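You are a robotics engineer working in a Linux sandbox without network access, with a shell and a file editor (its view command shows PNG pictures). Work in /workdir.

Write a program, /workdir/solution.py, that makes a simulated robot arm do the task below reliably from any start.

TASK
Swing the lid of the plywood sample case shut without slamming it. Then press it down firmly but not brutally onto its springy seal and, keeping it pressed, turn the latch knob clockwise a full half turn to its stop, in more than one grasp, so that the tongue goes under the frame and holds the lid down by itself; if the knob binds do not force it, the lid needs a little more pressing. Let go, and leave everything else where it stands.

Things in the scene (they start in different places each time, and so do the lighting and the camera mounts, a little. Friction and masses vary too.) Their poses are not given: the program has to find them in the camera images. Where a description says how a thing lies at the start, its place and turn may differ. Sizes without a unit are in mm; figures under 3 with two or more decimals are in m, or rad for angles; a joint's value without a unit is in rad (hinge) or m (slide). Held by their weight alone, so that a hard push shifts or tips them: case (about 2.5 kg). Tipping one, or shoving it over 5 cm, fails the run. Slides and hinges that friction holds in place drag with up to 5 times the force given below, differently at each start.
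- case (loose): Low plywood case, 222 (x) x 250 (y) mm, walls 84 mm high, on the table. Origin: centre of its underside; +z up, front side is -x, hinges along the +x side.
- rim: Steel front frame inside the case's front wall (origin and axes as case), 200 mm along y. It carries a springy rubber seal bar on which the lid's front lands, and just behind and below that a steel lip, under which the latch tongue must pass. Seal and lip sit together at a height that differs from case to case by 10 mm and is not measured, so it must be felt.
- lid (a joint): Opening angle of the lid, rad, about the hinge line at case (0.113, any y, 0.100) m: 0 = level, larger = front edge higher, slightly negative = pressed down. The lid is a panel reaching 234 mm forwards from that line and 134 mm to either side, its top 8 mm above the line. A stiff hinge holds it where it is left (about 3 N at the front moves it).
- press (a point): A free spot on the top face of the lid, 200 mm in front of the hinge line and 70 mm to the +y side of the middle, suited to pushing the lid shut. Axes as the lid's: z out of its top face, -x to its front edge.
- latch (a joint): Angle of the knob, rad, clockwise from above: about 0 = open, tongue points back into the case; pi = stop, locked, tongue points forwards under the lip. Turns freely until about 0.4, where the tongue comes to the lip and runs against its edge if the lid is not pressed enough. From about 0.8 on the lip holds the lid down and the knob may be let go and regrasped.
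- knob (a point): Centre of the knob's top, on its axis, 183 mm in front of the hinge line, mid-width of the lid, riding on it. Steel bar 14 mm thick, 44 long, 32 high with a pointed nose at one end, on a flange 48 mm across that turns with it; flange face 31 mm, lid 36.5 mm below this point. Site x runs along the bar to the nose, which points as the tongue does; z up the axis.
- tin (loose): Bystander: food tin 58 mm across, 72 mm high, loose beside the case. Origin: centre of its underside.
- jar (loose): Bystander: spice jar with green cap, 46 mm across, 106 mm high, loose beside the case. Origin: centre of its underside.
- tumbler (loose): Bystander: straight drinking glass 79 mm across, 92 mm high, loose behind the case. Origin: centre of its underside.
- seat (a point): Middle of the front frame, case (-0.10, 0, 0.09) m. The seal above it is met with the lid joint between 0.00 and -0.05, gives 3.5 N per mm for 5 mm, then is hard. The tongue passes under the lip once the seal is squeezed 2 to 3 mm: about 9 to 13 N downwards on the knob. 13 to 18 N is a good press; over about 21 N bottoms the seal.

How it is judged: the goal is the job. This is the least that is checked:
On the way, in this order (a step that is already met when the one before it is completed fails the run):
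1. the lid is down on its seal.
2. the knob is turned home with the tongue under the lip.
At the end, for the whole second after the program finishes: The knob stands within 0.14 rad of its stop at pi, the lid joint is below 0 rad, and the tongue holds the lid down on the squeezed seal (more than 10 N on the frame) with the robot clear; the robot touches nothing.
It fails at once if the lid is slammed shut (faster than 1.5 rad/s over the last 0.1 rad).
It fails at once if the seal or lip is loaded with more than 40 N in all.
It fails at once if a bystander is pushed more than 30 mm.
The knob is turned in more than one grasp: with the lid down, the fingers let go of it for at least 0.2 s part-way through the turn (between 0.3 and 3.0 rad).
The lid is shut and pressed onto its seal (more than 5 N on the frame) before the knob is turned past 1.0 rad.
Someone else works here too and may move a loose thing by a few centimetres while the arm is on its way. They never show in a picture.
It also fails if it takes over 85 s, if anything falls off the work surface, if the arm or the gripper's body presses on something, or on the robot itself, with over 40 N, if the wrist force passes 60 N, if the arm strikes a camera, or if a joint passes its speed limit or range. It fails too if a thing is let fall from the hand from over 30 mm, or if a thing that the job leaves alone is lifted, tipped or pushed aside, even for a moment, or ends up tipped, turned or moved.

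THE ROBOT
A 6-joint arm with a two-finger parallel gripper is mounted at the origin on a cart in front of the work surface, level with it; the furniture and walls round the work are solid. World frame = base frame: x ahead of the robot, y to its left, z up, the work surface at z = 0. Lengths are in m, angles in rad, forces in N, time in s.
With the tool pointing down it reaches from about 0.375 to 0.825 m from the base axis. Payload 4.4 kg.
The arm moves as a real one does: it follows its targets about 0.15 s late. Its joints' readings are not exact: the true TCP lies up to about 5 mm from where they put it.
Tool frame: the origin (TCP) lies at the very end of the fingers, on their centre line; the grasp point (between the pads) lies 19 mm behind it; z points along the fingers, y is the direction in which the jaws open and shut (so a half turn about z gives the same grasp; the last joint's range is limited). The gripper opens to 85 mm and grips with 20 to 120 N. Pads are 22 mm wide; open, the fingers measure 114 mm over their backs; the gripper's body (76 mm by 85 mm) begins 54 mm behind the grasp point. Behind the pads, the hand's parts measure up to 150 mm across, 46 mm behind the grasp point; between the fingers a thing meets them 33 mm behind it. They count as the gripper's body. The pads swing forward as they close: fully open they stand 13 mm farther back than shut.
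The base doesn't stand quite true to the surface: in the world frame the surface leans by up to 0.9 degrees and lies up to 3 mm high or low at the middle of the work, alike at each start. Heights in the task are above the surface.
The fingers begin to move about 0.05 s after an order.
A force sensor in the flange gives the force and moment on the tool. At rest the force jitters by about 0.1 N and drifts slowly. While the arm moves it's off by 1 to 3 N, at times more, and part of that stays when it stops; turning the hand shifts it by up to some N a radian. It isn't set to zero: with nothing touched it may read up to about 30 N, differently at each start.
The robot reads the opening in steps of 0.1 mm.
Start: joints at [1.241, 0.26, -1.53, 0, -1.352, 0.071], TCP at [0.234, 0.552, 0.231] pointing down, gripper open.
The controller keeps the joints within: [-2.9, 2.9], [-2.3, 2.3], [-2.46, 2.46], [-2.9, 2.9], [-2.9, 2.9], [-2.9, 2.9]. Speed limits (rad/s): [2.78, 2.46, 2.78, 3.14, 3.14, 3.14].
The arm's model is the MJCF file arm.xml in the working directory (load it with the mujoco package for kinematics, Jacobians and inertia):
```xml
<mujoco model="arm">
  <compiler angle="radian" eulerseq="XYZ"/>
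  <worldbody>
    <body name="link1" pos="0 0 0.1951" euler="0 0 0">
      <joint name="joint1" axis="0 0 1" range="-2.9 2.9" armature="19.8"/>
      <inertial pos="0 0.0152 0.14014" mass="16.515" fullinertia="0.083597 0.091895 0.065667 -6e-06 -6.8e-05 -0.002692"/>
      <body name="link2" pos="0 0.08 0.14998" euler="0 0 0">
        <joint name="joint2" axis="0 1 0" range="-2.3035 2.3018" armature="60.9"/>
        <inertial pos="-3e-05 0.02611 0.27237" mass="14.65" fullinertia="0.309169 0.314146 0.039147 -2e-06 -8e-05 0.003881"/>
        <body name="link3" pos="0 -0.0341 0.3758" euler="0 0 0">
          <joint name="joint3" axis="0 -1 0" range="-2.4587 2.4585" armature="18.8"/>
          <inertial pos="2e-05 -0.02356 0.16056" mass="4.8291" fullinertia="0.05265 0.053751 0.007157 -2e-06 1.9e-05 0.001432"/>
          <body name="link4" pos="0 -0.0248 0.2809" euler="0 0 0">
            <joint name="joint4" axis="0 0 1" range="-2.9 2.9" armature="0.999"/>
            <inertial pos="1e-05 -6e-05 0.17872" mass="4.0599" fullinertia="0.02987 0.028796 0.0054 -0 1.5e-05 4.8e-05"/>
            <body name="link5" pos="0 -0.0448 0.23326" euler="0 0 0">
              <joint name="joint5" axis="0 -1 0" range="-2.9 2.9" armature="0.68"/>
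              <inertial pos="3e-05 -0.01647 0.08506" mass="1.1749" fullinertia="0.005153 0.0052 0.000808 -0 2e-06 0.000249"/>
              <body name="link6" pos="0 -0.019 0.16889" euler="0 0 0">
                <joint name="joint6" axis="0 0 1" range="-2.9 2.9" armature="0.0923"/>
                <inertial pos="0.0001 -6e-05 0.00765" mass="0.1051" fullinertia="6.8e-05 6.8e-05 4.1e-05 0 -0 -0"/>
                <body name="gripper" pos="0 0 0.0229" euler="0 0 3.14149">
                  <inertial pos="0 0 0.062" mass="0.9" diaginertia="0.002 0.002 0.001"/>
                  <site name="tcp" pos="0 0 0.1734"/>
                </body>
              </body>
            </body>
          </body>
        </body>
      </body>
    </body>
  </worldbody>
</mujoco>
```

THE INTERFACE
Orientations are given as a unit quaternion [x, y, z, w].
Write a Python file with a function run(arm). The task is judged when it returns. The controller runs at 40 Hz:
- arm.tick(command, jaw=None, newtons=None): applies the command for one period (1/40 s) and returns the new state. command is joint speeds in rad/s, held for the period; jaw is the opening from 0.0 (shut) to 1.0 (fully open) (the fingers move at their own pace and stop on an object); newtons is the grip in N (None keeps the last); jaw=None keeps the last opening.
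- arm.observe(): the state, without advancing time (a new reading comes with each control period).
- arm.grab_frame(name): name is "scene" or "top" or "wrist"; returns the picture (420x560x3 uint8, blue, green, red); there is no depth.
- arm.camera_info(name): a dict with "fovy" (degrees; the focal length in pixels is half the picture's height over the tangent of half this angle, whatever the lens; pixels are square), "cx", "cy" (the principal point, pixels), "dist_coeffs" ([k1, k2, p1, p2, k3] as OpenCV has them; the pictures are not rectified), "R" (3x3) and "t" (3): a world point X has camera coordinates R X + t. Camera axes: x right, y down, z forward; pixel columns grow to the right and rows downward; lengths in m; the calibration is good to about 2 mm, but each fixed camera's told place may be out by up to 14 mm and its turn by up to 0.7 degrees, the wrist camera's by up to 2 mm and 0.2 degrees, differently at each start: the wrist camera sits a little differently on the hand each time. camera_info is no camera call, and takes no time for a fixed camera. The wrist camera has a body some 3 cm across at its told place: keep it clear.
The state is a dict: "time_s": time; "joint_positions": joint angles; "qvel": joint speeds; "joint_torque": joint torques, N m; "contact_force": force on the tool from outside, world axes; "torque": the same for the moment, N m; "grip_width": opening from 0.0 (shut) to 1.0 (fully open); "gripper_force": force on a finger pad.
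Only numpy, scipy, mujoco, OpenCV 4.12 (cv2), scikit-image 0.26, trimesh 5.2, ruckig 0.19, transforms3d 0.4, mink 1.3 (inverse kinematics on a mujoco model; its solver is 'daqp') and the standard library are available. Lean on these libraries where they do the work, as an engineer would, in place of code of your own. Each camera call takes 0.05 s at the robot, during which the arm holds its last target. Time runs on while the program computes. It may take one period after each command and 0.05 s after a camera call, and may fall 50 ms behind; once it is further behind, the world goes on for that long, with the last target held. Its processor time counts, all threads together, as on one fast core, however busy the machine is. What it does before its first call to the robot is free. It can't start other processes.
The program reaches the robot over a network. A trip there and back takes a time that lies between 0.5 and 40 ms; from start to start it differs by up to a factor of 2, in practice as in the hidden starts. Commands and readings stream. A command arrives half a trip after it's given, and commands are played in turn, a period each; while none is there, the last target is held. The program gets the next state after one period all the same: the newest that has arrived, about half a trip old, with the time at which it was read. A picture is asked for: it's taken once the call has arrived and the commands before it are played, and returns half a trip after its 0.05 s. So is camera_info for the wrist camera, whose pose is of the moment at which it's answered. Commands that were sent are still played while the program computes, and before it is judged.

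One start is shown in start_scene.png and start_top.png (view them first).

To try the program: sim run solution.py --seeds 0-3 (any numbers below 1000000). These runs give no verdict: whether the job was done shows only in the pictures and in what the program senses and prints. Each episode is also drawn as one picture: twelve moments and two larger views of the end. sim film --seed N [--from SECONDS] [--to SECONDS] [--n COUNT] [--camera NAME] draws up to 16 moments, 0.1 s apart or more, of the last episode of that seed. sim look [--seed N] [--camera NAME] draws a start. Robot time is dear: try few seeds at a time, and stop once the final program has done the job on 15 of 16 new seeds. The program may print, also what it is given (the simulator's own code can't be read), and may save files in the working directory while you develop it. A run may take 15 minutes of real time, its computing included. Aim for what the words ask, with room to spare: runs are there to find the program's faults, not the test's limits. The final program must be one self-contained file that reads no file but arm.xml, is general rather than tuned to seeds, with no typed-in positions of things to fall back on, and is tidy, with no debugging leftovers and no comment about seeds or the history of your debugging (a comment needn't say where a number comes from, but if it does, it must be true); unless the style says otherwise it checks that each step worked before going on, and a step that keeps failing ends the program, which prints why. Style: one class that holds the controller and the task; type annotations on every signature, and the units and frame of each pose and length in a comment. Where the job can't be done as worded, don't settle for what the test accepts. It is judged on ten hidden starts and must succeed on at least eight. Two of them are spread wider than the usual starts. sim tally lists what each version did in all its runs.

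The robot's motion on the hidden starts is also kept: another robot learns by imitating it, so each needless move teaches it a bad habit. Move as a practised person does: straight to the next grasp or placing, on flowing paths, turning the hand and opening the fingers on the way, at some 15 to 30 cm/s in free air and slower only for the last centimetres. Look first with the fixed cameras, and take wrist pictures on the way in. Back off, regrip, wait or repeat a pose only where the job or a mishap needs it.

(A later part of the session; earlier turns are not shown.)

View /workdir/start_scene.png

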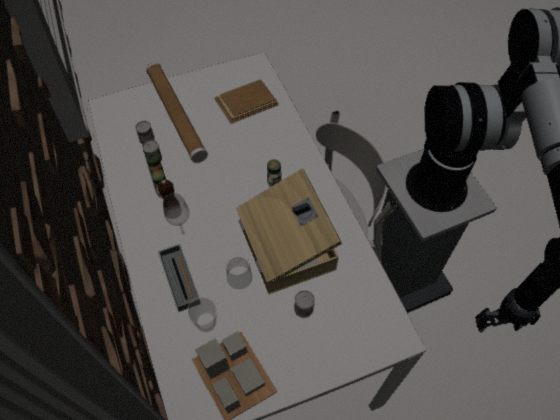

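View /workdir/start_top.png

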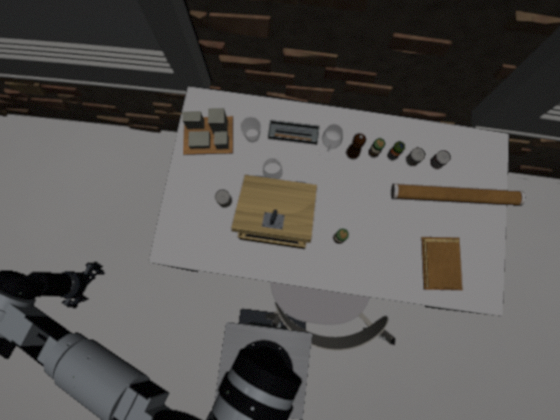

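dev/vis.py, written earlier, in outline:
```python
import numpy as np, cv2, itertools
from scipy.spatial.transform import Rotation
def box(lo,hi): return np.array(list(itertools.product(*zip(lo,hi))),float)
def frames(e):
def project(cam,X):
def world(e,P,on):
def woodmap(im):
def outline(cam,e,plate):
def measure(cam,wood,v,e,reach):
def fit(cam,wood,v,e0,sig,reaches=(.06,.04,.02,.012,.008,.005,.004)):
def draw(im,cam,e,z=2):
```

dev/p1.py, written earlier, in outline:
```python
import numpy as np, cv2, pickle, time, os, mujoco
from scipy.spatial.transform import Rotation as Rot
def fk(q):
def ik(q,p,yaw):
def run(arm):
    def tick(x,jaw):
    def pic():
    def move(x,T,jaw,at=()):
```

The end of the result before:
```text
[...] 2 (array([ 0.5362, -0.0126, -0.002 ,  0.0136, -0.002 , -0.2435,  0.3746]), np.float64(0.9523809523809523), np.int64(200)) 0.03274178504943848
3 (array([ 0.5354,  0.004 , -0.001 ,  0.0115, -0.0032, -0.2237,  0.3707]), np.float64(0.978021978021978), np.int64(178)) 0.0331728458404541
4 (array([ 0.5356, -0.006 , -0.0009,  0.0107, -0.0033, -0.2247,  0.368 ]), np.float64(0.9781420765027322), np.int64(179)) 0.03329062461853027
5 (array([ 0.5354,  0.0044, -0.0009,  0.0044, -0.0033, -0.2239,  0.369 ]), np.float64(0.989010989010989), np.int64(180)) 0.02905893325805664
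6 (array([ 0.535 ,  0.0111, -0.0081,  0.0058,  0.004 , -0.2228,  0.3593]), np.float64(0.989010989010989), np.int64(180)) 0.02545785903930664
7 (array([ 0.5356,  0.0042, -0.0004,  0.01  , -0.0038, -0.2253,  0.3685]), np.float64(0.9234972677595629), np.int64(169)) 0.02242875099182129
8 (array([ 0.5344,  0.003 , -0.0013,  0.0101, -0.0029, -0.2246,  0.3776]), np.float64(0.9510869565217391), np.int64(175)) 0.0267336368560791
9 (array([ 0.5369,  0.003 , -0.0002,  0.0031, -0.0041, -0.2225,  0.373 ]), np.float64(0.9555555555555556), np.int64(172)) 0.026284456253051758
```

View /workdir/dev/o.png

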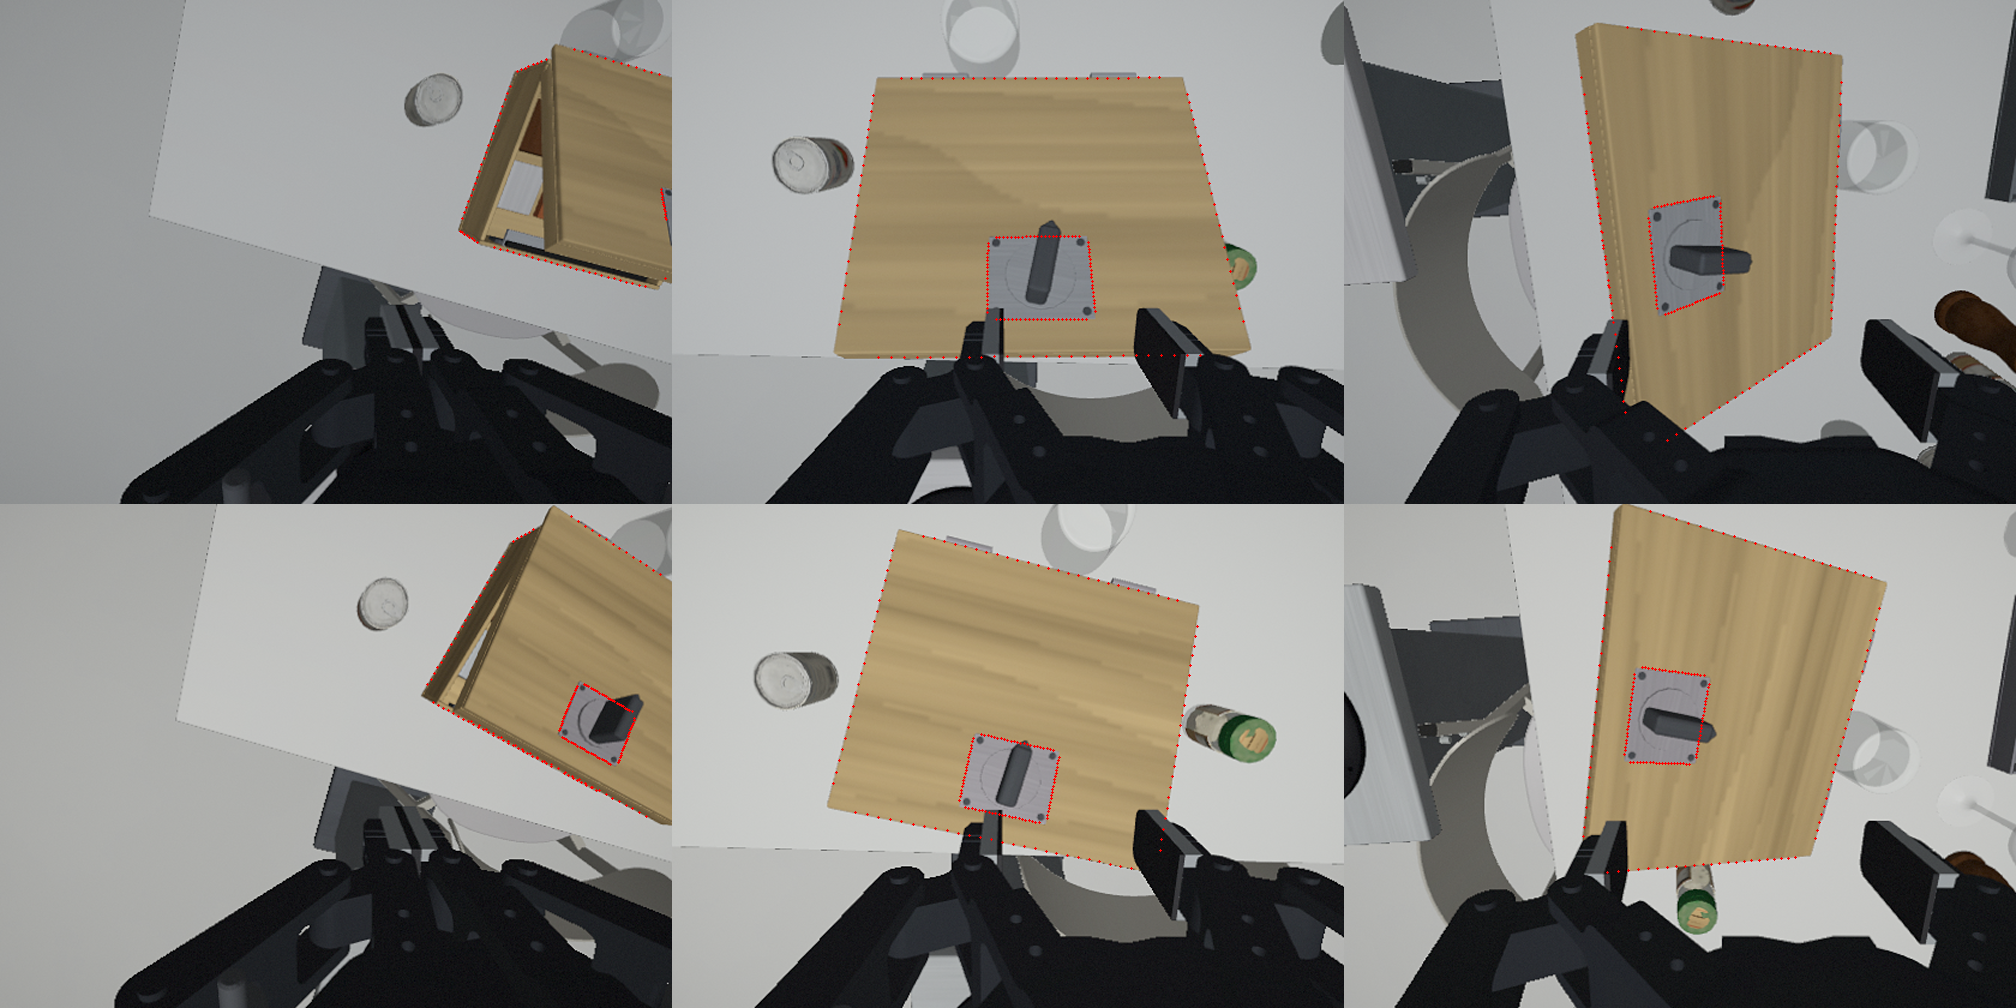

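```bash
cd /workdir; cat > dev/t2.py <<'E'
import sys,glob,pickle,time;sys.path.insert(0,'dev')
from vis import *;from p1 import fk
import vis
from scipy.optimize import minimize
np.set_printoptions(precision=4,suppress=True,linewidth=200)
def wcam(d,q):
    c=dict(d['wrist'][1]);p0,R0=fk(d['s']['joint_positions']);p,R=fk(q)
    Rc=c['R']@R0;tc=c['R']@p0+c['t'];c['R']=Rc@R.T;c['t']=tc-c['R']@p;return c
sig=np.array([.05,.05,.005,.015,.015,.3,.3]);V=[]
for f in sorted(glob.glob('dev/w_*')):
    d=pickle.load(open(f,'rb'));e=coarse(d)[1][0]
    T=np.array([l[0]['time_s'] for l in d['log']]+[p[2]['time_s'] for p in d['pics']]);Q=np.array([l[0]['joint_positions'] for l in d['log']]+[p[2]['joint_positions'] for p in d['pics']]);o=np.argsort(T);T=T[o];Q=Q[o]
    for i,(im,s0,s1,k) in enumerate(d['pics']):
        if i==0:continue
        W=woodmap(im);c=wcam(d,s1['joint_positions']);r=fit(c,*W,e,sig)[0];V.append((c,W,r))
        if i in (3,5):print('rest',r)
        if i in (1,2,4,6):
            for dt in (0.04,.05,.06,.07):
                c=wcam(d,np.array([np.interp(s1['time_s']-dt,T,q) for q in Q.T]));print(i,round(s1['time_s']-s0['time_s'],3),dt,fit(c,*W,e,sig)[0])
def cost():
    tot=0;n_=0
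    for c,W,e in V:
        e=fit(c,*W,e,sig*5,(.004,.004))[0]
        P,on,tg,n,sg,h,t=measure(c,*W,e,.004);r=((project(c,world(e,P,on))-tg)*n).sum(1);tot+=np.log1p((r/.5)**2).sum();n_+=len(r)
    return tot/n_
for it in range(3):
  for k in ('xb','zb','a','b','xf','w','pz'):
    v0=G[k];st=.002 if k=='zb' else .0005;cs=[]
    for j in range(-3,4):G[k]=v0+j*st;cs.append(cost())
    G[k]=v0+(np.argmin(cs)-3)*st
  print(G,min(cs))
E
python dev/t2.py
```

```text
1 0.083 0.04 [ 0.5341 -0.0957 -0.0038  0.0037  0.0012 -0.0089  0.6789]
1 0.083 0.05 [ 0.5341 -0.0912 -0.0038  0.0036  0.0013 -0.004   0.6789]
1 0.083 0.06 [ 0.5341 -0.0866 -0.0039  0.0036  0.0013  0.0008  0.6788]
1 0.083 0.07 [ 0.5341 -0.082  -0.0039  0.0036  0.0013  0.0057  0.6789]
2 0.075 0.04 [ 0.5346 -0.0883 -0.0036  0.0152 -0.0001 -0.0009  0.658 ]
2 0.075 0.05 [ 0.5342 -0.085  -0.0036  0.0153 -0.0002  0.0028  0.6579]
2 0.075 0.06 [ 0.5339 -0.0816 -0.0035  0.0153 -0.0003  0.0066  0.6578]
2 0.075 0.07 [ 0.5335 -0.0783 -0.0035  0.0154 -0.0003  0.0104  0.6577]
rest [ 0.5343 -0.0835 -0.0021  0.014   0.0001  0.002   0.6602]
4 0.075 0.04 [ 0.5339 -0.0857 -0.0027  0.0118  0.0007  0.0024  0.6582]
4 0.075 0.05 [ 0.5338 -0.0837 -0.0027  0.0118  0.0008  0.0025  0.6582]
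4 0.075 0.06 [ 0.5338 -0.0817 -0.0028  0.0118  0.0008  0.0026  0.6582]
4 0.075 0.07 [ 0.5338 -0.0797 -0.0028  0.0118  0.0009  0.0028  0.6583]
rest [ 0.534  -0.0831 -0.0025  0.008   0.0005  0.0036  0.6587]
6 0.075 0.04 [ 0.5341 -0.0821 -0.0036  0.0088  0.0016  0.0041  0.6572]
6 0.075 0.05 [ 0.5341 -0.0832 -0.0023  0.0088  0.0003  0.0038  0.6582]
6 0.075 0.06 [ 0.5342 -0.0844 -0.001   0.0088 -0.001   0.0036  0.6591]
6 0.075 0.07 [ 0.5343 -0.0855  0.0003  0.0088 -0.0023  0.0033  0.66  ]
1 0.1 0.04 [ 0.5355 -0.0052 -0.0009  0.0124 -0.0054 -0.2325  0.3799]
1 0.1 0.05 [ 0.5354 -0.0013 -0.0009  0.0124 -0.0053 -0.2277  0.3799]
1 0.1 0.06 [ 0.5353  0.0025 -0.0009  0.0123 -0.0053 -0.2229  0.3799]
1 0.1 0.07 [ 0.5352  0.0064 -0.001   0.0122 -0.0052 -0.218   0.3799]
2 0.1 0.04 [ 0.5355 -0.001  -0.0017  0.0138 -0.0023 -0.2286  0.3744]
2 0.1 0.05 [ 0.5353  0.0019 -0.0017  0.0139 -0.0024 -0.2248  0.3744]
2 0.1 0.06 [ 0.5351  0.0048 -0.0016  0.0139 -0.0025 -0.2211  0.3744]
2 0.1 0.07 [ 0.5348  0.0077 -0.0015  0.014  -0.0026 -0.2174  0.3743]
rest [ 0.5354  0.004  -0.001   0.0115 -0.0032 -0.2237  0.3707]
4 0.092 0.04 [ 0.5353  0.0019 -0.0014  0.0106 -0.0029 -0.2243  0.3683]
4 0.092 0.05 [ 0.5352  0.0039 -0.0015  0.0106 -0.0027 -0.2242  0.3683]
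4 0.092 0.06 [ 0.5351  0.0058 -0.0016  0.0105 -0.0026 -0.2241  0.3684]
4 0.092 0.07 [ 0.5349  0.0078 -0.0017  0.0105 -0.0025 -0.224   0.3685]
rest [ 0.5354  0.0044 -0.0009  0.0044 -0.0033 -0.2239  0.369 ]
6 0.1 0.04 [ 0.5356  0.0065 -0.0031  0.006  -0.0011 -0.2236  0.3646]
6 0.1 0.05 [ 0.5357  0.0054 -0.0018  0.006  -0.0024 -0.2238  0.366 ]
6 0.1 0.06 [ 0.5359  0.0043 -0.0006  0.006  -0.0037 -0.224   0.3673]
6 0.1 0.07 [ 0.536   0.0031  0.0007  0.006  -0.0049 -0.2241  0.3687]
{'xb': np.float64(0.0015), 'zb': np.float64(-0.015), 'a': np.float64(0.0305), 'b': np.float64(0.0355), 'px': -0.183, 'pz': np.float64(0.0095), 'xf': np.float64(-0.234), 'w': np.float64(0.134)} 0.11934192121099617
{'xb': np.float64(0.002), 'zb': np.float64(-0.015), 'a': np.float64(0.0305), 'b': np.float64(0.0355), 'px': -0.183, 'pz': np.float64(0.0095), 'xf': np.float64(-0.234), 'w': np.float64(0.134)} 0.10959789579530173
{'xb': np.float64(0.002), 'zb': np.float64(-0.015), 'a': np.float64(0.0305), 'b': np.float64(0.0355), 'px': -0.183, 'pz': np.float64(0.0095), 'xf': np.float64(-0.234), 'w': np.float64(0.134)} 0.10959789579530173
```

```bash
cd /workdir; cat > dev/t3.py <<'E'
import sys,glob,pickle;sys.path.insert(0,'dev')
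import numpy as np
from p1 import fk
np.set_printoptions(precision=3,suppress=True,linewidth=200)
d=pickle.load(open(sorted(glob.glob('dev/w_*'))[0],'rb'));L=d['log']
for i in range(98,132):
    s,q,x=L[i];print(round(s['time_s'],3),round((q-L[i-1][1])[0]*40,3),round(s['qvel'][0],3),s['contact_force'],s['torque'])
E
python dev/t3.py
```

```text
2.808 -0.877 -0.634 [  8.653   6.812 -14.71 ] [ 0.131 -0.271 -0.086]
2.833 -0.886 -0.701 [  9.245   7.56  -14.68 ] [ 0.135 -0.301 -0.104]
2.858 -0.892 -0.76 [  8.595   6.574 -13.999] [ 0.13  -0.29  -0.092]
2.883 -0.896 -0.804 [  9.63    5.484 -14.129] [ 0.105 -0.324 -0.091]
2.908 -0.896 -0.839 [ 10.062   5.068 -14.693] [ 0.069 -0.324 -0.099]
2.933 -0.893 -0.864 [ 10.15    6.655 -14.074] [ 0.098 -0.341 -0.099]
2.958 -0.887 -0.881 [  9.104   5.415 -14.156] [ 0.043 -0.312 -0.088]
3.067 -0.877 -0.78 [ 10.384   2.974 -14.06 ] [-0.13  -0.367 -0.096]
3.092 -0.865 -0.646 [ 10.091   3.45  -14.012] [-0.16 -0.35 -0.09]
3.117 -0.849 -0.516 [ 10.423   2.707 -14.696] [-0.125 -0.338 -0.093]
3.142 -0.831 -0.441 [  9.332   3.072 -14.139] [-0.068 -0.292 -0.086]
3.167 -0.81 -0.433 [  9.762   5.307 -14.495] [ 0.05  -0.324 -0.091]
3.192 -0.787 -0.475 [  9.442   5.183 -14.204] [ 0.098 -0.28  -0.081]
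3.217 -0.762 -0.537 [  9.249   5.522 -13.145] [ 0.123 -0.292 -0.086]
3.242 -0.734 -0.612 [  9.65    5.578 -13.953] [ 0.106 -0.288 -0.087]
3.267 -0.705 -0.674 [  9.551   5.423 -12.989] [ 0.092 -0.285 -0.083]
3.292 -0.675 -0.719 [  9.709   4.963 -14.444] [ 0.054 -0.293 -0.089]
3.317 -0.643 -0.75 [ 10.003   3.946 -13.599] [ 0.065 -0.284 -0.087]
3.342 -0.61 -0.763 [  9.516   3.552 -14.756] [ 0.012 -0.284 -0.086]
3.367 -0.576 -0.759 [  9.759   2.846 -14.721] [-0.019 -0.302 -0.089]
3.392 -0.541 -0.747 [  8.551   3.553 -14.4  ] [-0.019 -0.269 -0.073]
3.417 -0.506 -0.726 [  9.191   3.206 -14.341] [-0.044 -0.313 -0.088]
3.517 -0.471 -0.547 [ 10.364   2.668 -14.901] [-0.106 -0.319 -0.088]
3.542 -0.436 -0.449 [ 10.694   1.662 -15.19 ] [-0.137 -0.332 -0.088]
3.567 -0.401 -0.355 [ 10.131   1.368 -13.97 ] [-0.111 -0.325 -0.084]
3.592 -0.366 -0.289 [ 10.44    3.588 -14.665] [-0.049 -0.337 -0.089]
3.617 -0.331 -0.263 [  9.889   2.647 -15.351] [-0.055 -0.311 -0.085]
3.642 -0.298 -0.263 [  9.77    3.826 -15.589] [ 0.003 -0.313 -0.089]
3.667 -0.265 -0.276 [  9.39    4.353 -14.239] [ 0.037 -0.292 -0.07 ]
3.692 -0.233 -0.296 [  9.603   3.719 -14.822] [ 0.021 -0.29  -0.081]
3.717 -0.203 -0.306 [  9.816   3.552 -15.357] [-0.009 -0.299 -0.085]
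3.742 -0.174 -0.311 [  9.128   3.77  -14.567] [ 0.006 -0.275 -0.081]
3.767 -0.146 -0.306 [ 10.193   2.491 -13.906] [-0.048 -0.31  -0.089]
3.792 -0.12 -0.289 [  9.905   2.679 -14.313] [-0.042 -0.296 -0.081]
```

```bash
cd /workdir; cat > solution.py <<'E'
"""Shut the sample case, press its lid onto the seal and turn the latch home in two grasps.

Units are m, rad, N, N m and s throughout. Frames:
  world  the robot's base frame.
  case   origin at the centre of the case's underside, z up, hinges on the +x side.
  lid    origin at the middle of the hinge line, z out of the top face, -x to the front edge.
  tool   origin (TCP) at the fingertips, z along the fingers, y along the jaws' travel.
A pose is (position, rotation matrix) in the world frame. A case estimate is the vector
(x, y, z, roll, pitch, yaw, lid angle): the case frame in the world, then the lid joint.
"""
import itertools
from collections import deque
from typing import Any, Callable

import cv2
import mujoco
import numpy as np
from scipy.spatial.transform import Rotation

Array = np.ndarray
Pose = tuple[Array, Array]  # position (m) and rotation matrix, world frame
Camera = dict[str, Any]  # as camera_info gives it: R and t take world points (m) to the camera

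DT = 1 / 40  # s, control period
JOINT_SPEED = 0.85 * np.array([2.78, 2.46, 2.78, 3.14, 3.14, 3.14])  # rad/s, most we command
JOINT_RANGE = np.array([2.9, 2.3, 2.46, 2.9, 2.9, 2.9]) - 0.03  # rad, either way
PICTURE_AGE = 0.052  # s, from a picture's exposure to the state that follows the call
WIDTH, HEIGHT = 560, 420  # px
UP = np.array([0.0, 0.0, 1.0])
POINT_DOWN = np.diag([1.0, -1.0, -1.0])  # tool axes in a z-up frame, fingers down

# Boxes are (low corner, high corner). The plate, and the lid's back and lower edges, were
# measured in wrist pictures.
HINGE = np.array([0.113, 0.0, 0.100])  # m, case frame
BODY_BOX = ((-0.111, -0.125, 0.0), (0.111, 0.125, 0.084))  # m, case frame
LID_BOX = ((-0.234, -0.134, -0.015), (0.002, 0.134, 0.008))  # m, lid frame
PLATE_BOX = ((-0.2135, -0.0355, 0.008), (-0.1525, 0.0355, 0.0095))  # m, lid frame
BAR_BOX = ((-0.022, -0.007, -0.031), (0.022, 0.007, 0.0))  # m, from the knob's top, x to its nose
PRESS = np.array([-0.200, 0.070, 0.008])  # m, lid frame
KNOB = np.array([-0.183, 0.0, 0.0445])  # m, lid frame, centre of the knob's top
LID, YAW = 6, 5  # places in a case estimate

PAD_HALF = 0.011  # m, half a pad's width along tool x
GRASP_DEPTH = 0.025  # m, fingertips below the knob's top
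JAW_READY = 0.55  # share of the full opening with which the fingers pass over the bar
GRIP = 60.0  # N
SEAL_TOUCH = 4.0  # N above the hinge's drag: the lid has met the seal
GOOD_PRESS = 15.5  # N above the hinge's drag, on the knob
MOST_PRESS = 21.0  # N above the hinge's drag, on the knob
FORCE_LIMIT = 48.0  # N at the wrist: give up
BIND_TORQUE = 0.45  # N m on the knob: it binds, or has met its stop
HOME_TOLERANCE = 0.08  # rad short of the stop that still counts as home


class CaseCloser:
    """The arm's controller, its eyes, and the steps of the job."""

    def __init__(self, arm: Any) -> None:
        self.arm = arm
        self.model = mujoco.MjModel.from_xml_path("arm.xml")
        self.data = mujoco.MjData(self.model)
        self.state = arm.observe()
        self.joints = np.array(self.state["joint_positions"])  # rad, the joint target
        self.target = self.tcp = self.forward(self.joints)  # commanded and measured TCP poses
        self.readings: deque[Array] = deque(maxlen=8)  # rows force, moment; tool frame
        self.zero = np.zeros((2, 3))  # the sensor's offset, which turns with the tool frame
        self.force = np.zeros(3)  # N on the tool, world axes
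        self.twist = 0.0  # N m with which the hand turns the knob clockwise
        self.wrist: Camera = {}  # the wrist camera, R and t from the tool frame
        self.case = np.zeros(7)  # newest case estimate
        self.aim = np.zeros(7)  # case estimate that paths steer by; glides to the newest
        self.latch = 0.0  # rad, the knob's angle as last seen or turned
        self.give = np.zeros(3)  # m, lid frame: how far the hand has yielded to side forces
        self.drag = 0.0  # N at the knob that it takes to move the hinge
        self.press = GOOD_PRESS  # N above the drag

    # ------------------------------------------------------------------ arm control

    def forward(self, joints: Array) -> Pose:
        """TCP pose for the given joint angles."""
        self.data.qpos[:] = joints
        mujoco.mj_kinematics(self.model, self.data)
        return self.data.site_xpos[0].copy(), self.data.site_xmat[0].reshape(3, 3).copy()

    def inverse(self, pose: Pose) -> Array:
        """Joint angles for a TCP pose close to the present target."""
        joints, jacobian = self.joints.copy(), np.zeros((6, 6))
        for _ in range(3):
            position, rotation = self.forward(joints)
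            mujoco.mj_comPos(self.model, self.data)
            mujoco.mj_jacSite(self.model, self.data, jacobian[:3], jacobian[3:], 0)
            error = np.r_[pose[0] - position, Rotation.from_matrix(pose[1] @ rotation.T).as_rotvec()]
            joints += np.linalg.solve(jacobian.T @ jacobian + 1e-6 * np.eye(6), jacobian.T @ error)
        return joints

    def step(self, pose: Pose, jaw: float | None = None) -> None:
        """Command a TCP pose for one period and take in the new readings."""
        joints = self.inverse(pose)
        if np.any(np.abs(joints) > JOINT_RANGE):
            raise RuntimeError("the way leads out of the joints' range")
        speed = (joints - self.joints) / DT
        speed /= max(1.0, np.max(np.abs(speed) / JOINT_SPEED))
        self.joints += speed * DT
        self.target = pose
        self.state = self.arm.tick(speed, jaw, GRIP)
        self.tcp = self.forward(self.state["joint_positions"])
        self.aim += 0.2 * (self.case - self.aim)
        self.readings.append(np.array([self.state["contact_force"], self.state["torque"]]) @ self.tcp[1])
        force, moment = np.mean(list(self.readings)[-3:], axis=0) - self.zero
        self.force, self.twist = self.tcp[1] @ force, -moment[2]
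        if np.linalg.norm(force) > FORCE_LIMIT:
            raise RuntimeError("the hand met too much force")

    def tare(self) -> None:
        """Zero the force sensor on its last readings; the hand must be touching nothing."""
        self.zero = np.mean(self.readings, axis=0)

    def travel(self, goal: Callable[[], Pose], leave: Array, arrive: Array, speeds: tuple[float, float],
               jaw: float, looks: tuple[float, ...] = (), look: Callable[[], None] | None = None) -> None:
        """Fly a Bezier curve to a goal that may shift as pictures come in.

        leave and arrive (m, world) are the inner control points' offsets from the two ends, speeds
        the cruising and final speeds (m/s), looks the distances to go (m) at which look is called.
        """
        start, start_rotation = self.target
        pending, u, speed = list(looks), 0.0, 0.0
        acceleration, braking = 0.7, 0.45  # m/s^2
        catch_up = 0
        while u < 1.0:
            end, end_rotation = goal()
            points = np.array([start, start + leave, end + arrive, end])
            ahead = np.linspace(u, 1.0, 40)
            lengths = np.r_[0.0, np.cumsum(np.linalg.norm(np.diff(self.bezier(points, ahead), axis=0), axis=1))]
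            to_go = lengths[-1]
            unsettled = np.linalg.norm(self.case[:3] - self.aim[:3])
            allowed = np.sqrt(speeds[1] ** 2 + 2 * braking * to_go) / (1 + (3 * unsettled / (to_go + 0.01)) ** 2)
            speed = min(speeds[0], speed + acceleration * DT, allowed)
            # The target stands still during a picture: make that up around it, so the arm keeps its pace.
            near_look = bool(pending) and to_go < pending[0] + 3.4 * speed * DT
            advance = speed * DT * (1.7 if near_look or catch_up > 0 else 1.0)
            catch_up -= 1
            u = float(np.interp(advance, lengths, ahead))
            turn = Rotation.from_matrix(end_rotation @ start_rotation.T).as_rotvec()
            rotation = Rotation.from_rotvec(turn * self.ease(u / 0.85)).as_matrix() @ start_rotation
            self.step((self.bezier(points, np.array([u]))[0], rotation), jaw)
            if look and pending and to_go - advance < pending[0]:
                pending.pop(0)
                look()
                catch_up = 2

    @staticmethod
    def bezier(points: Array, u: Array) -> Array:
        """Points (m, world) of a cubic Bezier curve."""
        return np.stack([(1 - u) ** 3, 3 * u * (1 - u) ** 2, 3 * u ** 2 * (1 - u), u ** 3], axis=1) @ points

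    @staticmethod
    def ease(u: float) -> float:
        """Smooth step from 0 to 1."""
        u = min(max(u, 0.0), 1.0)
        return u * u * (3 - 2 * u)

    # ------------------------------------------------------------------ the case's geometry

    @staticmethod
    def frames(case: Array, lid: float | None = None) -> tuple[Pose, Pose]:
        """Poses of the case frame and the lid frame, at the estimate's lid angle or the given one."""
        rotation = Rotation.from_euler("xyz", case[3:6]).as_matrix()
        angle = case[LID] if lid is None else lid
        cos, sin = np.cos(angle), np.sin(angle)
        swing = np.array([[cos, 0.0, sin], [0.0, 1.0, 0.0], [-sin, 0.0, cos]])
        return (case[:3], rotation), (case[:3] + rotation @ HINGE, rotation @ swing)

    @staticmethod
    def clockwise(angle: float) -> Array:
        """Rotation about z, clockwise from above."""
        cos, sin = np.cos(angle), np.sin(angle)
        return np.array([[cos, sin, 0.0], [-sin, cos, 0.0], [0.0, 0.0, 1.0]])

    def push_pose(self, lid: float) -> Pose:
        """TCP pose, upright, that sets the shut fingertips' front edge on the press spot."""
        (_, case_rotation), (hinge, lid_rotation) = self.frames(self.aim, lid)
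        return hinge + lid_rotation @ PRESS + PAD_HALF * case_rotation[:, 0], case_rotation @ POINT_DOWN

    def knob_pose(self, lid: float, hand: float) -> Pose:
        """TCP pose on the knob's axis, the hand turned clockwise by an angle from the lid's x axis."""
        hinge, rotation = self.frames(self.aim, lid)[1]
        return hinge + rotation @ (KNOB - GRASP_DEPTH * UP + self.give), rotation @ self.clockwise(hand) @ POINT_DOWN

    def felt_lid(self, pose: Pose, lid: float) -> float:
        """Lid angle by the measured TCP, given the TCP pose that belongs to a nearby lid angle."""
        hinge, rotation = self.frames(self.aim, lid)[1]
        return lid + float((self.tcp[0] - pose[0]) @ rotation[:, 2] / ((hinge - pose[0]) @ rotation[:, 0]))

    def felt_hand(self) -> float:
        """The measured counterpart of knob_pose's hand angle."""
        x_axis = self.frames(self.aim)[1][1].T @ self.tcp[1][:, 0]
        return float(np.arctan2(-x_axis[1], x_axis[0]))

    # ------------------------------------------------------------------ vision

    @staticmethod
    def focal(camera: Camera) -> float:
        """Focal length, px."""
        return HEIGHT / 2 / np.tan(np.radians(camera["fovy"]) / 2)

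    def project(self, camera: Camera, points: Array) -> Array:
        """Pixels of world points (m). Points far out of view stay far out of view."""
        local = points @ camera["R"].T + camera["t"]
        flat = local[:, :2] / np.maximum(local[:, 2:], 0.02)
        r2 = np.minimum(np.sum(flat ** 2, axis=1, keepdims=True), 1.5)
        k1, k2, _, _, k3 = camera["dist_coeffs"]
        return flat * (1 + r2 * (k1 + r2 * (k2 + r2 * k3))) * self.focal(camera) + [camera["cx"], camera["cy"]]

    def pixels(self, camera: Camera, case: Array, points: Array, on_lid: Array) -> Array:
        """Pixels of points (m) that are given in the lid frame where on_lid, else in the case frame."""
        body, lid = (position + points @ rotation.T for position, rotation in self.frames(case))
        return self.project(camera, np.where(on_lid[:, None], lid, body))

    @staticmethod
    def corners(box: tuple) -> Array:
        """The eight corners (m) of a box, in the box's own frame."""
        return np.array(list(itertools.product(*zip(*box))))

    @staticmethod
    def shades(picture: Array) -> Array:
        """Two channels: how wood-coloured a pixel is against the greys round it (0..1), and brightness."""
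        blue, green, red = cv2.split(cv2.GaussianBlur(picture, (3, 3), 0).astype(np.float32))
        brightness = blue + green + red
        warmth = (red - blue) / (brightness + 15)
        sparse_warmth, sparse_brightness = warmth[::4, ::4], brightness[::4, ::4]
        grey = np.percentile(sparse_warmth[sparse_brightness > 0.45 * np.percentile(sparse_brightness, 90)], 4)
        return cv2.merge([np.clip((warmth - float(grey) - 0.02) / 0.12, 0, 1), brightness])

    def outline(self, camera: Camera, case: Array, with_plate: bool) -> tuple[Array, Array, Array, Array]:
        """Samples of the wood's outline: points (m), on_lid, pixels, and unit normals leaving the wood."""
        solids = [(BODY_BOX, False, 1, 0.01), (LID_BOX, True, 1, 0.01)] + [(PLATE_BOX, True, -1, 0.003)] * with_plate
        cover, rows = np.zeros((HEIGHT, WIDTH), np.uint8), []
        for box, on_lid, side, spacing in solids:
            corners = self.corners(box)
            seen = self.pixels(camera, case, corners, np.full(8, on_lid))
            hull = cv2.convexHull(seen.astype(np.float32), returnPoints=False)[:, 0]
            cv2.fillConvexPoly(cover, np.round(seen[hull]).astype(np.int32), 1)
            for a, b in zip(corners[hull], corners[np.roll(hull, -1)]):
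                count = int(np.linalg.norm(b - a) / spacing)
                if count >= 3:
                    along = a + np.linspace(0.08, 0.92, count)[:, None] * (b - a)
                    rows.append(np.c_[along, np.tile(np.r_[side * (b - a), on_lid, side], (count, 1))])
        table = np.vstack(rows)
        points, on_lid, side = table[:, :3], table[:, 6] > 0, table[:, 7]
        seen = self.pixels(camera, case, points, on_lid)
        tangent = self.pixels(camera, case, points + 0.01 * table[:, 3:6], on_lid) - seen
        normal = np.c_[tangent[:, 1], -tangent[:, 0]] / (np.linalg.norm(tangent, axis=1, keepdims=True) + 1e-9)
        beyond = np.round(np.clip(seen + 3 * normal, 0, [WIDTH - 1, HEIGHT - 1])).astype(int)
        keep = np.all((seen > 4) & (seen < [WIDTH - 5, HEIGHT - 5]), axis=1)
        keep &= (side < 0) | (cover[beyond[:, 1], beyond[:, 0]] == 0)
        return points[keep], on_lid[keep], seen[keep], normal[keep]

    @staticmethod
    def find_edges(shades: Array, seen: Array, normal: Array, reach: float) -> tuple[Array, Array, Array]:
        """Search reach px along each normal for the wood's end: offsets (px), found, and not hidden."""
        offsets, spacing = np.linspace(-reach, reach, 32, retstep=True)
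        grid = (seen[:, None] + offsets[None, :, None] * normal[:, None]).astype(np.float32)
        wood, brightness = cv2.split(cv2.remap(shades, grid, None, cv2.INTER_LINEAR, borderMode=cv2.BORDER_REPLICATE))
        line, best = np.arange(len(seen)), np.cumsum(wood - 0.5, axis=1).argmax(axis=1)
        last = np.clip(best, 2, 28)
        share = (wood[line, last] - 0.5) / np.maximum(wood[line, last] - wood[line, last + 1], 1e-3)
        margin = int(np.ceil(2.5 / spacing))
        inside, outside = np.maximum(last - margin, 0), np.minimum(last + 1 + margin, 31)
        # The gripper and the knob are dark: an edge against them is not the wood's own.
        clear = brightness[line, outside] > 0.5 * np.max(brightness * (wood > 0.5), axis=1)
        found = clear & (best == last) & (wood[line, inside] - wood[line, outside] > 0.4)
        return offsets[last] + spacing * np.clip(share, 0, 1), found, clear

    def fit(self, camera: Camera, shades: Array, guess: Array, spread: Array) -> tuple[Array, float]:
        """Fit the case's outline to a picture, coarse to fine; spread is the guess's standard deviation.

        Returns the estimate and the share of the visible outline that agrees with it.
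        """
        case, agreement = guess.copy(), 0.0
        for reach in (0.06, 0.04, 0.02, 0.012, 0.008, 0.004):  # m
            points, on_lid, seen, normal = self.outline(camera, case, reach < 0.015)
            if len(points) < 20:
                return guess, 0.0
            depth = (camera["R"] @ (case[:3] + HINGE[2] * UP) + camera["t"])[2]
            reach_px = max(reach * self.focal(camera) / depth, 4.0)
            offset, found, clear = self.find_edges(shades, seen, normal, reach_px)
            if found.sum() < 15:
                return guess, 0.0
            points, on_lid, seen, normal, offset = (a[found] for a in (points, on_lid, seen, normal, offset))
            jacobian = np.stack([np.sum((self.pixels(camera, case + nudge, points, on_lid) - seen) * normal, axis=1)
                                 for nudge in 1e-5 * np.eye(7)], axis=1) / 1e-5
            change = np.zeros(7)
            for scale in reach_px / np.array([2.0, 4.0, 6.0]):
                weight = 1 / (8 * (scale ** 2 + (jacobian @ change - offset) ** 2))
                change = np.linalg.solve(jacobian.T @ (weight[:, None] * jacobian) + np.diag(spread ** -2.0),
                                         jacobian.T @ (weight * offset) + (guess - case) / spread ** 2)
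            case = case + change
            agreement = np.sum(np.abs(jacobian @ change - offset) < 1.5) / max(clear.sum(), 40)
        return case, float(agreement)

    def guesses(self, camera: Camera, shades: Array) -> list[Array]:
        """Case estimates to try in a view from above: the largest patches of wood, hinges away from us."""
        wood, brightness = cv2.split(shades)
        mask = ((wood > 0.5) & (brightness > 0.4 * np.percentile(brightness, 90))).astype(np.uint8)
        mask = cv2.morphologyEx(mask, cv2.MORPH_OPEN, np.ones((7, 7), np.uint8))
        patches = cv2.findContours(mask, cv2.RETR_EXTERNAL, cv2.CHAIN_APPROX_SIMPLE)[0]
        eye, guesses = -camera["R"].T @ camera["t"], []
        for patch in sorted(patches, key=cv2.contourArea, reverse=True)[:3]:
            flat = (patch[:, 0] - [camera["cx"], camera["cy"]]) / self.focal(camera)
            rays = np.c_[flat, np.ones(len(flat))] @ camera["R"]
            rim = eye + rays * (HINGE[2] - eye[2]) / rays[:, 2:]
            (x, y), size, degrees = cv2.minAreaRect(rim[:, :2].astype(np.float32))
            if min(size) > 0.17:
                yaws = np.radians(degrees) % (np.pi / 2) - np.array([0.0, np.pi / 2])
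                guesses += [np.array([x, y, 0, 0, 0, yaw, lid]) for yaw in yaws[np.abs(yaws) < 1.1] for lid in (0.4, 0.8)]
        return guesses

    def wrist_view(self) -> tuple[Camera, Array]:
        """Take a wrist picture: the camera as it stood at the exposure, and the picture's shades."""
        before = self.arm.observe()
        picture = self.arm.grab_frame("wrist")
        after = self.arm.observe()
        back = min(1.0, PICTURE_AGE / max(after["time_s"] - before["time_s"], DT))
        position, rotation = self.forward(back * before["joint_positions"] + (1 - back) * after["joint_positions"])
        to_camera = self.wrist["R"] @ rotation.T
        return {**self.wrist, "R": to_camera, "t": self.wrist["t"] - to_camera @ position}, self.shades(picture)

    def track(self, lid_spread: float) -> tuple[Camera, Array]:
        """Update the case estimate from a wrist picture, allowing for the case having been moved."""
        spread = np.array([0.05, 0.05, 0.004, 0.012, 0.008, 0.3, lid_spread])
        for _ in range(3):
            camera, shades = self.wrist_view()
            for shift in ((0, 0), (0.04, 0), (-0.04, 0), (0, 0.04), (0, -0.04)):  # m, world
                case, agreement = self.fit(camera, shades, self.case + np.r_[shift, np.zeros(5)], spread)
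                if agreement > 0.7:
                    self.case = case
                    return camera, shades
        raise RuntimeError("the wrist camera cannot make out the case")

    def read_latch(self, camera: Camera, shades: Array) -> float:
        """The knob's angle near the expected one, by laying the bar's outline over the dark pixels."""
        on_lid, brightness = np.full(8, True), shades[..., 1]

        def patch(points: Array) -> Array:
            hull = cv2.convexHull(self.pixels(camera, self.case, points, on_lid).astype(np.float32))
            return cv2.fillConvexPoly(np.zeros((HEIGHT, WIDTH), np.uint8), np.round(16 * hull).astype(np.int32), 1, shift=4)

        plate = np.percentile(brightness[patch(self.corners(PLATE_BOX)) > 0], 75)
        dark = np.where(brightness < 0.78 * plate, 1, -1).astype(np.float32)
        angles, bar = self.latch + np.linspace(-0.6, 0.6, 41), self.corners(BAR_BOX)
        scores = []
        for angle in angles:
            mask = patch(KNOB + bar @ self.clockwise(angle).T)
            scores.append(cv2.mean(dark, mask)[0])
        weights = np.maximum(np.array(scores) - max(scores) + 0.06, 0.0)
        return float(weights @ angles / weights.sum())

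    def look_at_knob(self) -> None:
        """Update the shut case's estimate and the knob's angle from a wrist picture."""
        self.latch = self.read_latch(*self.track(0.015))

    # ------------------------------------------------------------------ the steps of the job

    def find_case(self) -> None:
        """Find the case with the fixed cameras, and learn how the wrist camera sits on the hand."""
        mount = self.arm.camera_info("wrist")
        position, rotation = self.tcp
        self.wrist = {**mount, "R": mount["R"] @ rotation, "t": mount["R"] @ position + mount["t"]}
        self.zero = np.array([self.state["contact_force"], self.state["torque"]]) @ rotation
        spread = np.array([0.05, 0.05, 0.002, 0.005, 0.005, 0.3, 0.3])
        for _ in range(3):
            top, scene = ((self.arm.camera_info(name), self.shades(self.arm.grab_frame(name))) for name in ("top", "scene"))
            for guess in self.guesses(*top):
                from_top, top_agreement = self.fit(*top, guess, spread)
                from_side, side_agreement = self.fit(*scene, from_top, spread)
                if top_agreement > 0.7 and side_agreement > 0.6:
                    self.case = (from_top + from_side) / 2
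                    self.aim = self.case.copy()
                    return
        raise RuntimeError("the fixed cameras cannot make out the case")

    def reach_lid(self) -> None:
        """Swing over to just above the press spot, shutting the fingers and looking on the way."""
        def goal() -> Pose:
            return self.push_pose(self.aim[LID] + 0.05)

        way = goal()[0] - self.target[0]
        arrive = 0.10 * UP + 0.07 * self.frames(self.aim)[1][1][:, 2]
        self.travel(goal, 0.35 * way + 0.13 * UP, arrive, (0.30, 0.05), 0.0, (0.20, 0.04), lambda: self.track(0.2))
        self.tare()

    def shut_lid(self) -> None:
        """Push the lid along its arc, learning the hinge's drag, until the seal pushes back."""
        opened = self.case[LID]
        lid, speed, drags = opened + 0.05, 0.25, deque(maxlen=12)  # speed in rad/s
        while True:
            if lid < opened - 0.02:
                speed = min(0.7, speed + 2.5 * DT)
            speed = min(speed, np.sqrt(0.06 ** 2 + 2 * 1.8 * max(lid - 0.02, 0.0)))
            lid -= speed * DT
            self.step(self.push_pose(lid))
            felt = self.felt_lid(self.target, lid)
            load = float(self.force @ self.frames(self.aim, felt)[1][1][:, 2])
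            if felt > 0.015:
                drags.append(load)
            elif load > np.median(drags) + SEAL_TOUCH:
                break
            if lid < -0.11:
                raise RuntimeError("the lid never met its seal")
        self.drag = max(float(np.median(drags)), 0.0)
        self.case[LID] = self.aim[LID] = felt

    def reach_knob(self) -> None:
        """Hop from the press spot to astride the knob, opening the fingers and looking on the way."""
        self.travel(lambda: self.knob_pose(self.aim[LID], self.latch), 0.085 * UP, 0.085 * UP, (0.2, 0.01),
                    JAW_READY, (0.055,), self.look_at_knob)

    def hold_knob(self, lid: float, hand: float, jaw: float | None = None) -> float:
        """One period on the knob's axis, yielding to side forces. Returns the downward press, N."""
        force = self.frames(self.aim, lid)[1][1].T @ self.force
        side = np.linalg.norm(force[:2])
        if side > 2.5:
            self.give[:2] += 2.5e-4 * DT * force[:2] * (side - 2.5) / side
        self.step(self.knob_pose(lid, hand), jaw)
        return float(force[2])

    def grasp(self, lid: float, hand: float) -> None:
        """Close the fingers on the bar, zeroing the force sensor just before they touch it."""
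        widths: deque[float] = deque(maxlen=3)
        for _ in range(80):
            self.hold_knob(lid, hand, 0.0)
            widths.append(self.state["grip_width"])
            if widths[-1] > 0.27:
                self.tare()
            elif len(widths) == 3 and np.ptp(widths) < 0.004:
                break
        if not 0.11 < widths[-1] < 0.22:
            raise RuntimeError("the fingers did not close on the knob's bar")

    def press_down(self, lid: float, hand: float) -> float:
        """Lower the knob until the seal carries the wanted press. Returns the lid angle commanded."""
        for _ in range(200):
            lacking = self.drag + self.press - self.hold_knob(lid, hand)
            if lacking < 1.5:
                return lid
            lid -= min(0.0028 * lacking, 0.04) * DT
            if lid < self.case[LID] - 0.08:
                break
        raise RuntimeError("the lid does not take the press")

    def turn(self, lid: float, hand: float, goal: float) -> tuple[float, bool]:
        """Turn the gripped knob to a latch angle, slowly at the lip and the stop, ending if it resists.

        Returns the hand angle commanded and whether the knob resisted.
        """
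        ahead, speed = self.latch - hand, 0.0  # rad by which the knob's angle is ahead of the hand's
        while hand + ahead < goal:
            latch = hand + ahead
            to_lip, to_stop = max(0.3 - latch, latch - 0.6, 0.0), max(np.pi - 0.08 - latch, 0.0)
            speed = min(1.5, speed + 5.0 * DT, np.sqrt(0.5 ** 2 + 8.0 * to_lip),
                        np.sqrt(0.15 ** 2 + 5.0 * min(to_stop, goal - latch)))
            hand += speed * DT
            self.hold_knob(lid, hand)
            if self.twist > BIND_TORQUE:
                hand = self.felt_hand()
                self.latch = hand + ahead
                return hand, True
        self.latch = goal
        return hand, False

    def press_and_turn(self, lid: float, hand: float, goal: float) -> tuple[float, float]:
        """Press and turn to a latch angle; where the knob binds, ease it back and press a little more.

        Returns the lid and hand angles commanded.
        """
        while True:
            lid = self.press_down(lid, hand)
            hand, resisted = self.turn(lid, hand, goal)
            if not resisted or self.latch > np.pi - HOME_TOLERANCE:
                return lid, hand
            if self.press >= MOST_PRESS:
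                raise RuntimeError(f"the knob binds at {self.latch:.2f} rad however the lid is pressed")
            self.press = min(self.press + 2.75, MOST_PRESS)
            for _ in range(10):
                hand, self.latch = hand - 0.01, self.latch - 0.01
                self.hold_knob(lid, hand)

    def let_go(self, lid: float, hand: float, jaw: float) -> float:
        """Ease off the press, so the tongue settles on the lip, and open the fingers. Returns the lid angle."""
        for _ in range(40):
            load = self.hold_knob(lid, hand)
            if load < 7.0:
                break
            lid += 0.0015 * min(load, 20.0) * DT
        for _ in range(60):
            self.step(self.knob_pose(lid, hand), jaw)
            if self.state["grip_width"] > 0.3:
                return lid
        raise RuntimeError("the fingers did not open")

    def unwind(self, lid: float, hand: float) -> float:
        """Turn the open hand back half a turn round the knob. Returns the hand angle."""
        ticks = 72
        for tick in range(1, ticks + 1):
            self.step(self.knob_pose(lid, hand - np.pi * self.ease(tick / ticks)), 1.0)
        return hand - np.pi

    def withdraw(self) -> None:
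        """Rise clear of the knob and come to rest."""
        position, rotation = self.target
        self.travel(lambda: (position + 0.08 * UP, rotation), 0.02 * UP, -0.02 * UP, (0.2, 0.01), JAW_READY)
        for _ in range(4):
            self.step(self.target)

    def run(self) -> None:
        """Do the job, checking the result with a last picture."""
        self.find_case()
        self.reach_lid()
        self.shut_lid()
        self.reach_knob()
        lid, hand = self.case[LID], self.latch
        self.grasp(lid, hand)
        lid, hand = self.press_and_turn(lid, hand, np.pi / 2)
        lid = self.let_go(lid, hand, 1.0)
        hand = self.unwind(lid, hand)
        self.grasp(lid, hand)
        lid, hand = self.press_and_turn(lid, hand, np.pi + 0.15)
        self.case[LID] = self.let_go(lid, hand, JAW_READY)
        self.withdraw()
        self.look_at_knob()
        print(f"Latched: the knob is seen at {self.latch:.2f} rad, the lid at {self.case[LID]:.3f} rad.")


def run(arm: Any) -> None:
    try:
        CaseCloser(arm).run()
    except RuntimeError as error:
        print(f"Stopped: {error}.")
E
cat > dev/mk.py <<'E'
# builds dev/dbg.py = solution + logging
import sys
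src=open('/workdir/solution.py').read()
src+='''
import pickle,time,functools
LOG=dict(t=[],pics=[],ev=[])
class Dbg(CaseCloser):
    phase=''
    def step(self,pose,jaw=None):
        try: super().step(pose,jaw)
        finally: LOG['t'].append(dict(s=self.state,ph=self.phase,tp=pose[0].copy(),p=self.tcp[0],R=self.tcp[1],F=self.force.copy(),tw=self.twist,give=self.give.copy(),hand=self.felt_hand(),aim=self.aim.copy(),q=self.joints.copy()))
    def shades(self,pic):
        LOG['pics'].append([pic,self.phase]);return CaseCloser.shades(pic)
    def track(self,*a):
        g=self.case.copy();r=super().track(*a);LOG['pics'][-1]+=[r[0],g,self.case.copy()];return r
    def fit(self,*a):
        r=super().fit(*a);print('   fit',round(self.state['time_s'],2),r[0].round(4),round(r[1],2));return r
def wrap(n):
    f=getattr(CaseCloser,n)
    def g(self,*a):
        self.phase=n;r=f(self,*a)
        print(f"{n:11s} t={self.state['time_s']:.2f} F={self.force.round(1)} tw={self.twist:.2f} latch={self.latch:.3f} drag={self.drag:.1f} give={(self.give[:2]*1e3).round(1)} w={self.state['grip_width']:.3f}",np.round(r,3) if r is not None else '');return r
    setattr(Dbg,n,g)
for n in 'find_case reach_lid shut_lid reach_knob grasp press_down turn let_go unwind withdraw'.split():wrap(n)
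def run(arm):
    np.set_printoptions(suppress=True,linewidth=200)
    c=Dbg(arm)
    try:c.run()
    except RuntimeError as e:print('Stopped',e)
    pickle.dump(LOG,open(f'/workdir/dev/r_{time.time():.3f}.pkl','wb'))
'''
for a in sys.argv[1:]:
    o,n=a.split('=>');assert o in src,o;src=src.replace(o,n)
open('/workdir/dev/dbg.py','w').write(src)
E
python dev/mk.py; sim run dev/dbg.py --seeds 0
```

```text
seed 0: ran (19.0 s)
  peaks (forces smoothed over 0.04 s; joint_speed as a share of its limit): {'wrist_N': 30.21, 'joint_speed': 0.82}
  printed:
       fit 0.0 [ 0.5454 -0.0848 -0.0009  0.0007 -0.0004  0.0022  0.662 ] 0.97
       fit 0.0 [ 0.518  -0.0811 -0.0018  0.0008  0.0018 -0.0082  0.6789] 0.88
    find_case   t=0.00 F=[0. 0. 0.] tw=0.00 latch=0.000 drag=0.0 give=[0. 0.] w=1.000 
       fit 2.02 [ 0.5333 -0.0902 -0.0042  0.001   0.0002 -0.0041  0.6568] 1.0
       fit 2.63 [ 0.5328 -0.0838 -0.0028  0.0104 -0.0004  0.0042  0.674 ] 0.9
    reach_lid   t=2.98 F=[ 0.8  4.  -0.2] tw=0.01 latch=0.000 drag=0.0 give=[0. 0.] w=0.000 
    shut_lid    t=5.46 F=[2.3 0.6 7.8] tw=0.00 latch=0.000 drag=2.8 give=[0. 0.] w=-0.000 
       fit 6.08 [ 0.5344 -0.0862 -0.0026  0.0136 -0.0033  0.0058 -0.0426] 0.87
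    reach_knob  t=6.59 F=[-1.5  0.3 -0.3] tw=0.01 latch=0.163 drag=2.8 give=[0. 0.] w=0.550 
    grasp       t=6.97 F=[-3.  -5.3 12.3] tw=-0.26 latch=0.163 drag=2.8 give=[-0.  0.] w=0.153 
    press_down  t=7.89 F=[-4.4  3.5 16.9] tw=-0.24 latch=0.163 drag=2.8 give=[-0.4  0.3] w=0.153 -0.053
    turn        t=9.72 F=[ 5.7 11.2 10.3] tw=0.34 latch=1.571 drag=2.8 give=[-0.4  1.9] w=0.152 [1.574 0.   ]
    let_go      t=10.67 F=[0.7 2.9 0.9] tw=0.03 latch=1.571 drag=2.8 give=[0.8 3.7] w=0.308 -0.042
    unwind      t=12.47 F=[ 3.6 -0.4  0.5] tw=0.00 latch=1.571 drag=2.8 give=[0.8 3.7] w=1.000 -1.567
    grasp       t=13.09 F=[ 1.3 -1.8 -2.7] tw=-0.26 latch=1.571 drag=2.8 give=[0.8 3.7] w=0.151 
    press_down  t=13.57 F=[-10.3   3.6  21. ] tw=-0.10 latch=1.571 drag=2.8 give=[0.6 3.7] w=0.151 -0.059
    turn        t=15.79 F=[ 2.7 -5.  15.9] tw=0.49 latch=3.159 drag=2.8 give=[1.7 2.8] w=0.151 [0.02 1.  ]
    let_go      t=16.82 F=[ 1.   4.2 -0.5] tw=0.01 latch=3.159 drag=2.8 give=[1.9 2.6] w=0.307 -0.043
    withdraw    t=17.62 F=[ 0.7  4.9 -0.6] tw=0.01 latch=3.159 drag=2.8 give=[1.9 2.6] w=0.550 
       fit 17.62 [ 0.5338 -0.0836 -0.0034  0.0115 -0.0048 -0.0049 -0.0494] 0.88
    Latched: the knob is seen at 3.12 rad, the lid at -0.049 rad.
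seed 0 drawn, picture: /workdir/pics/film_11_0.png
1 run
```

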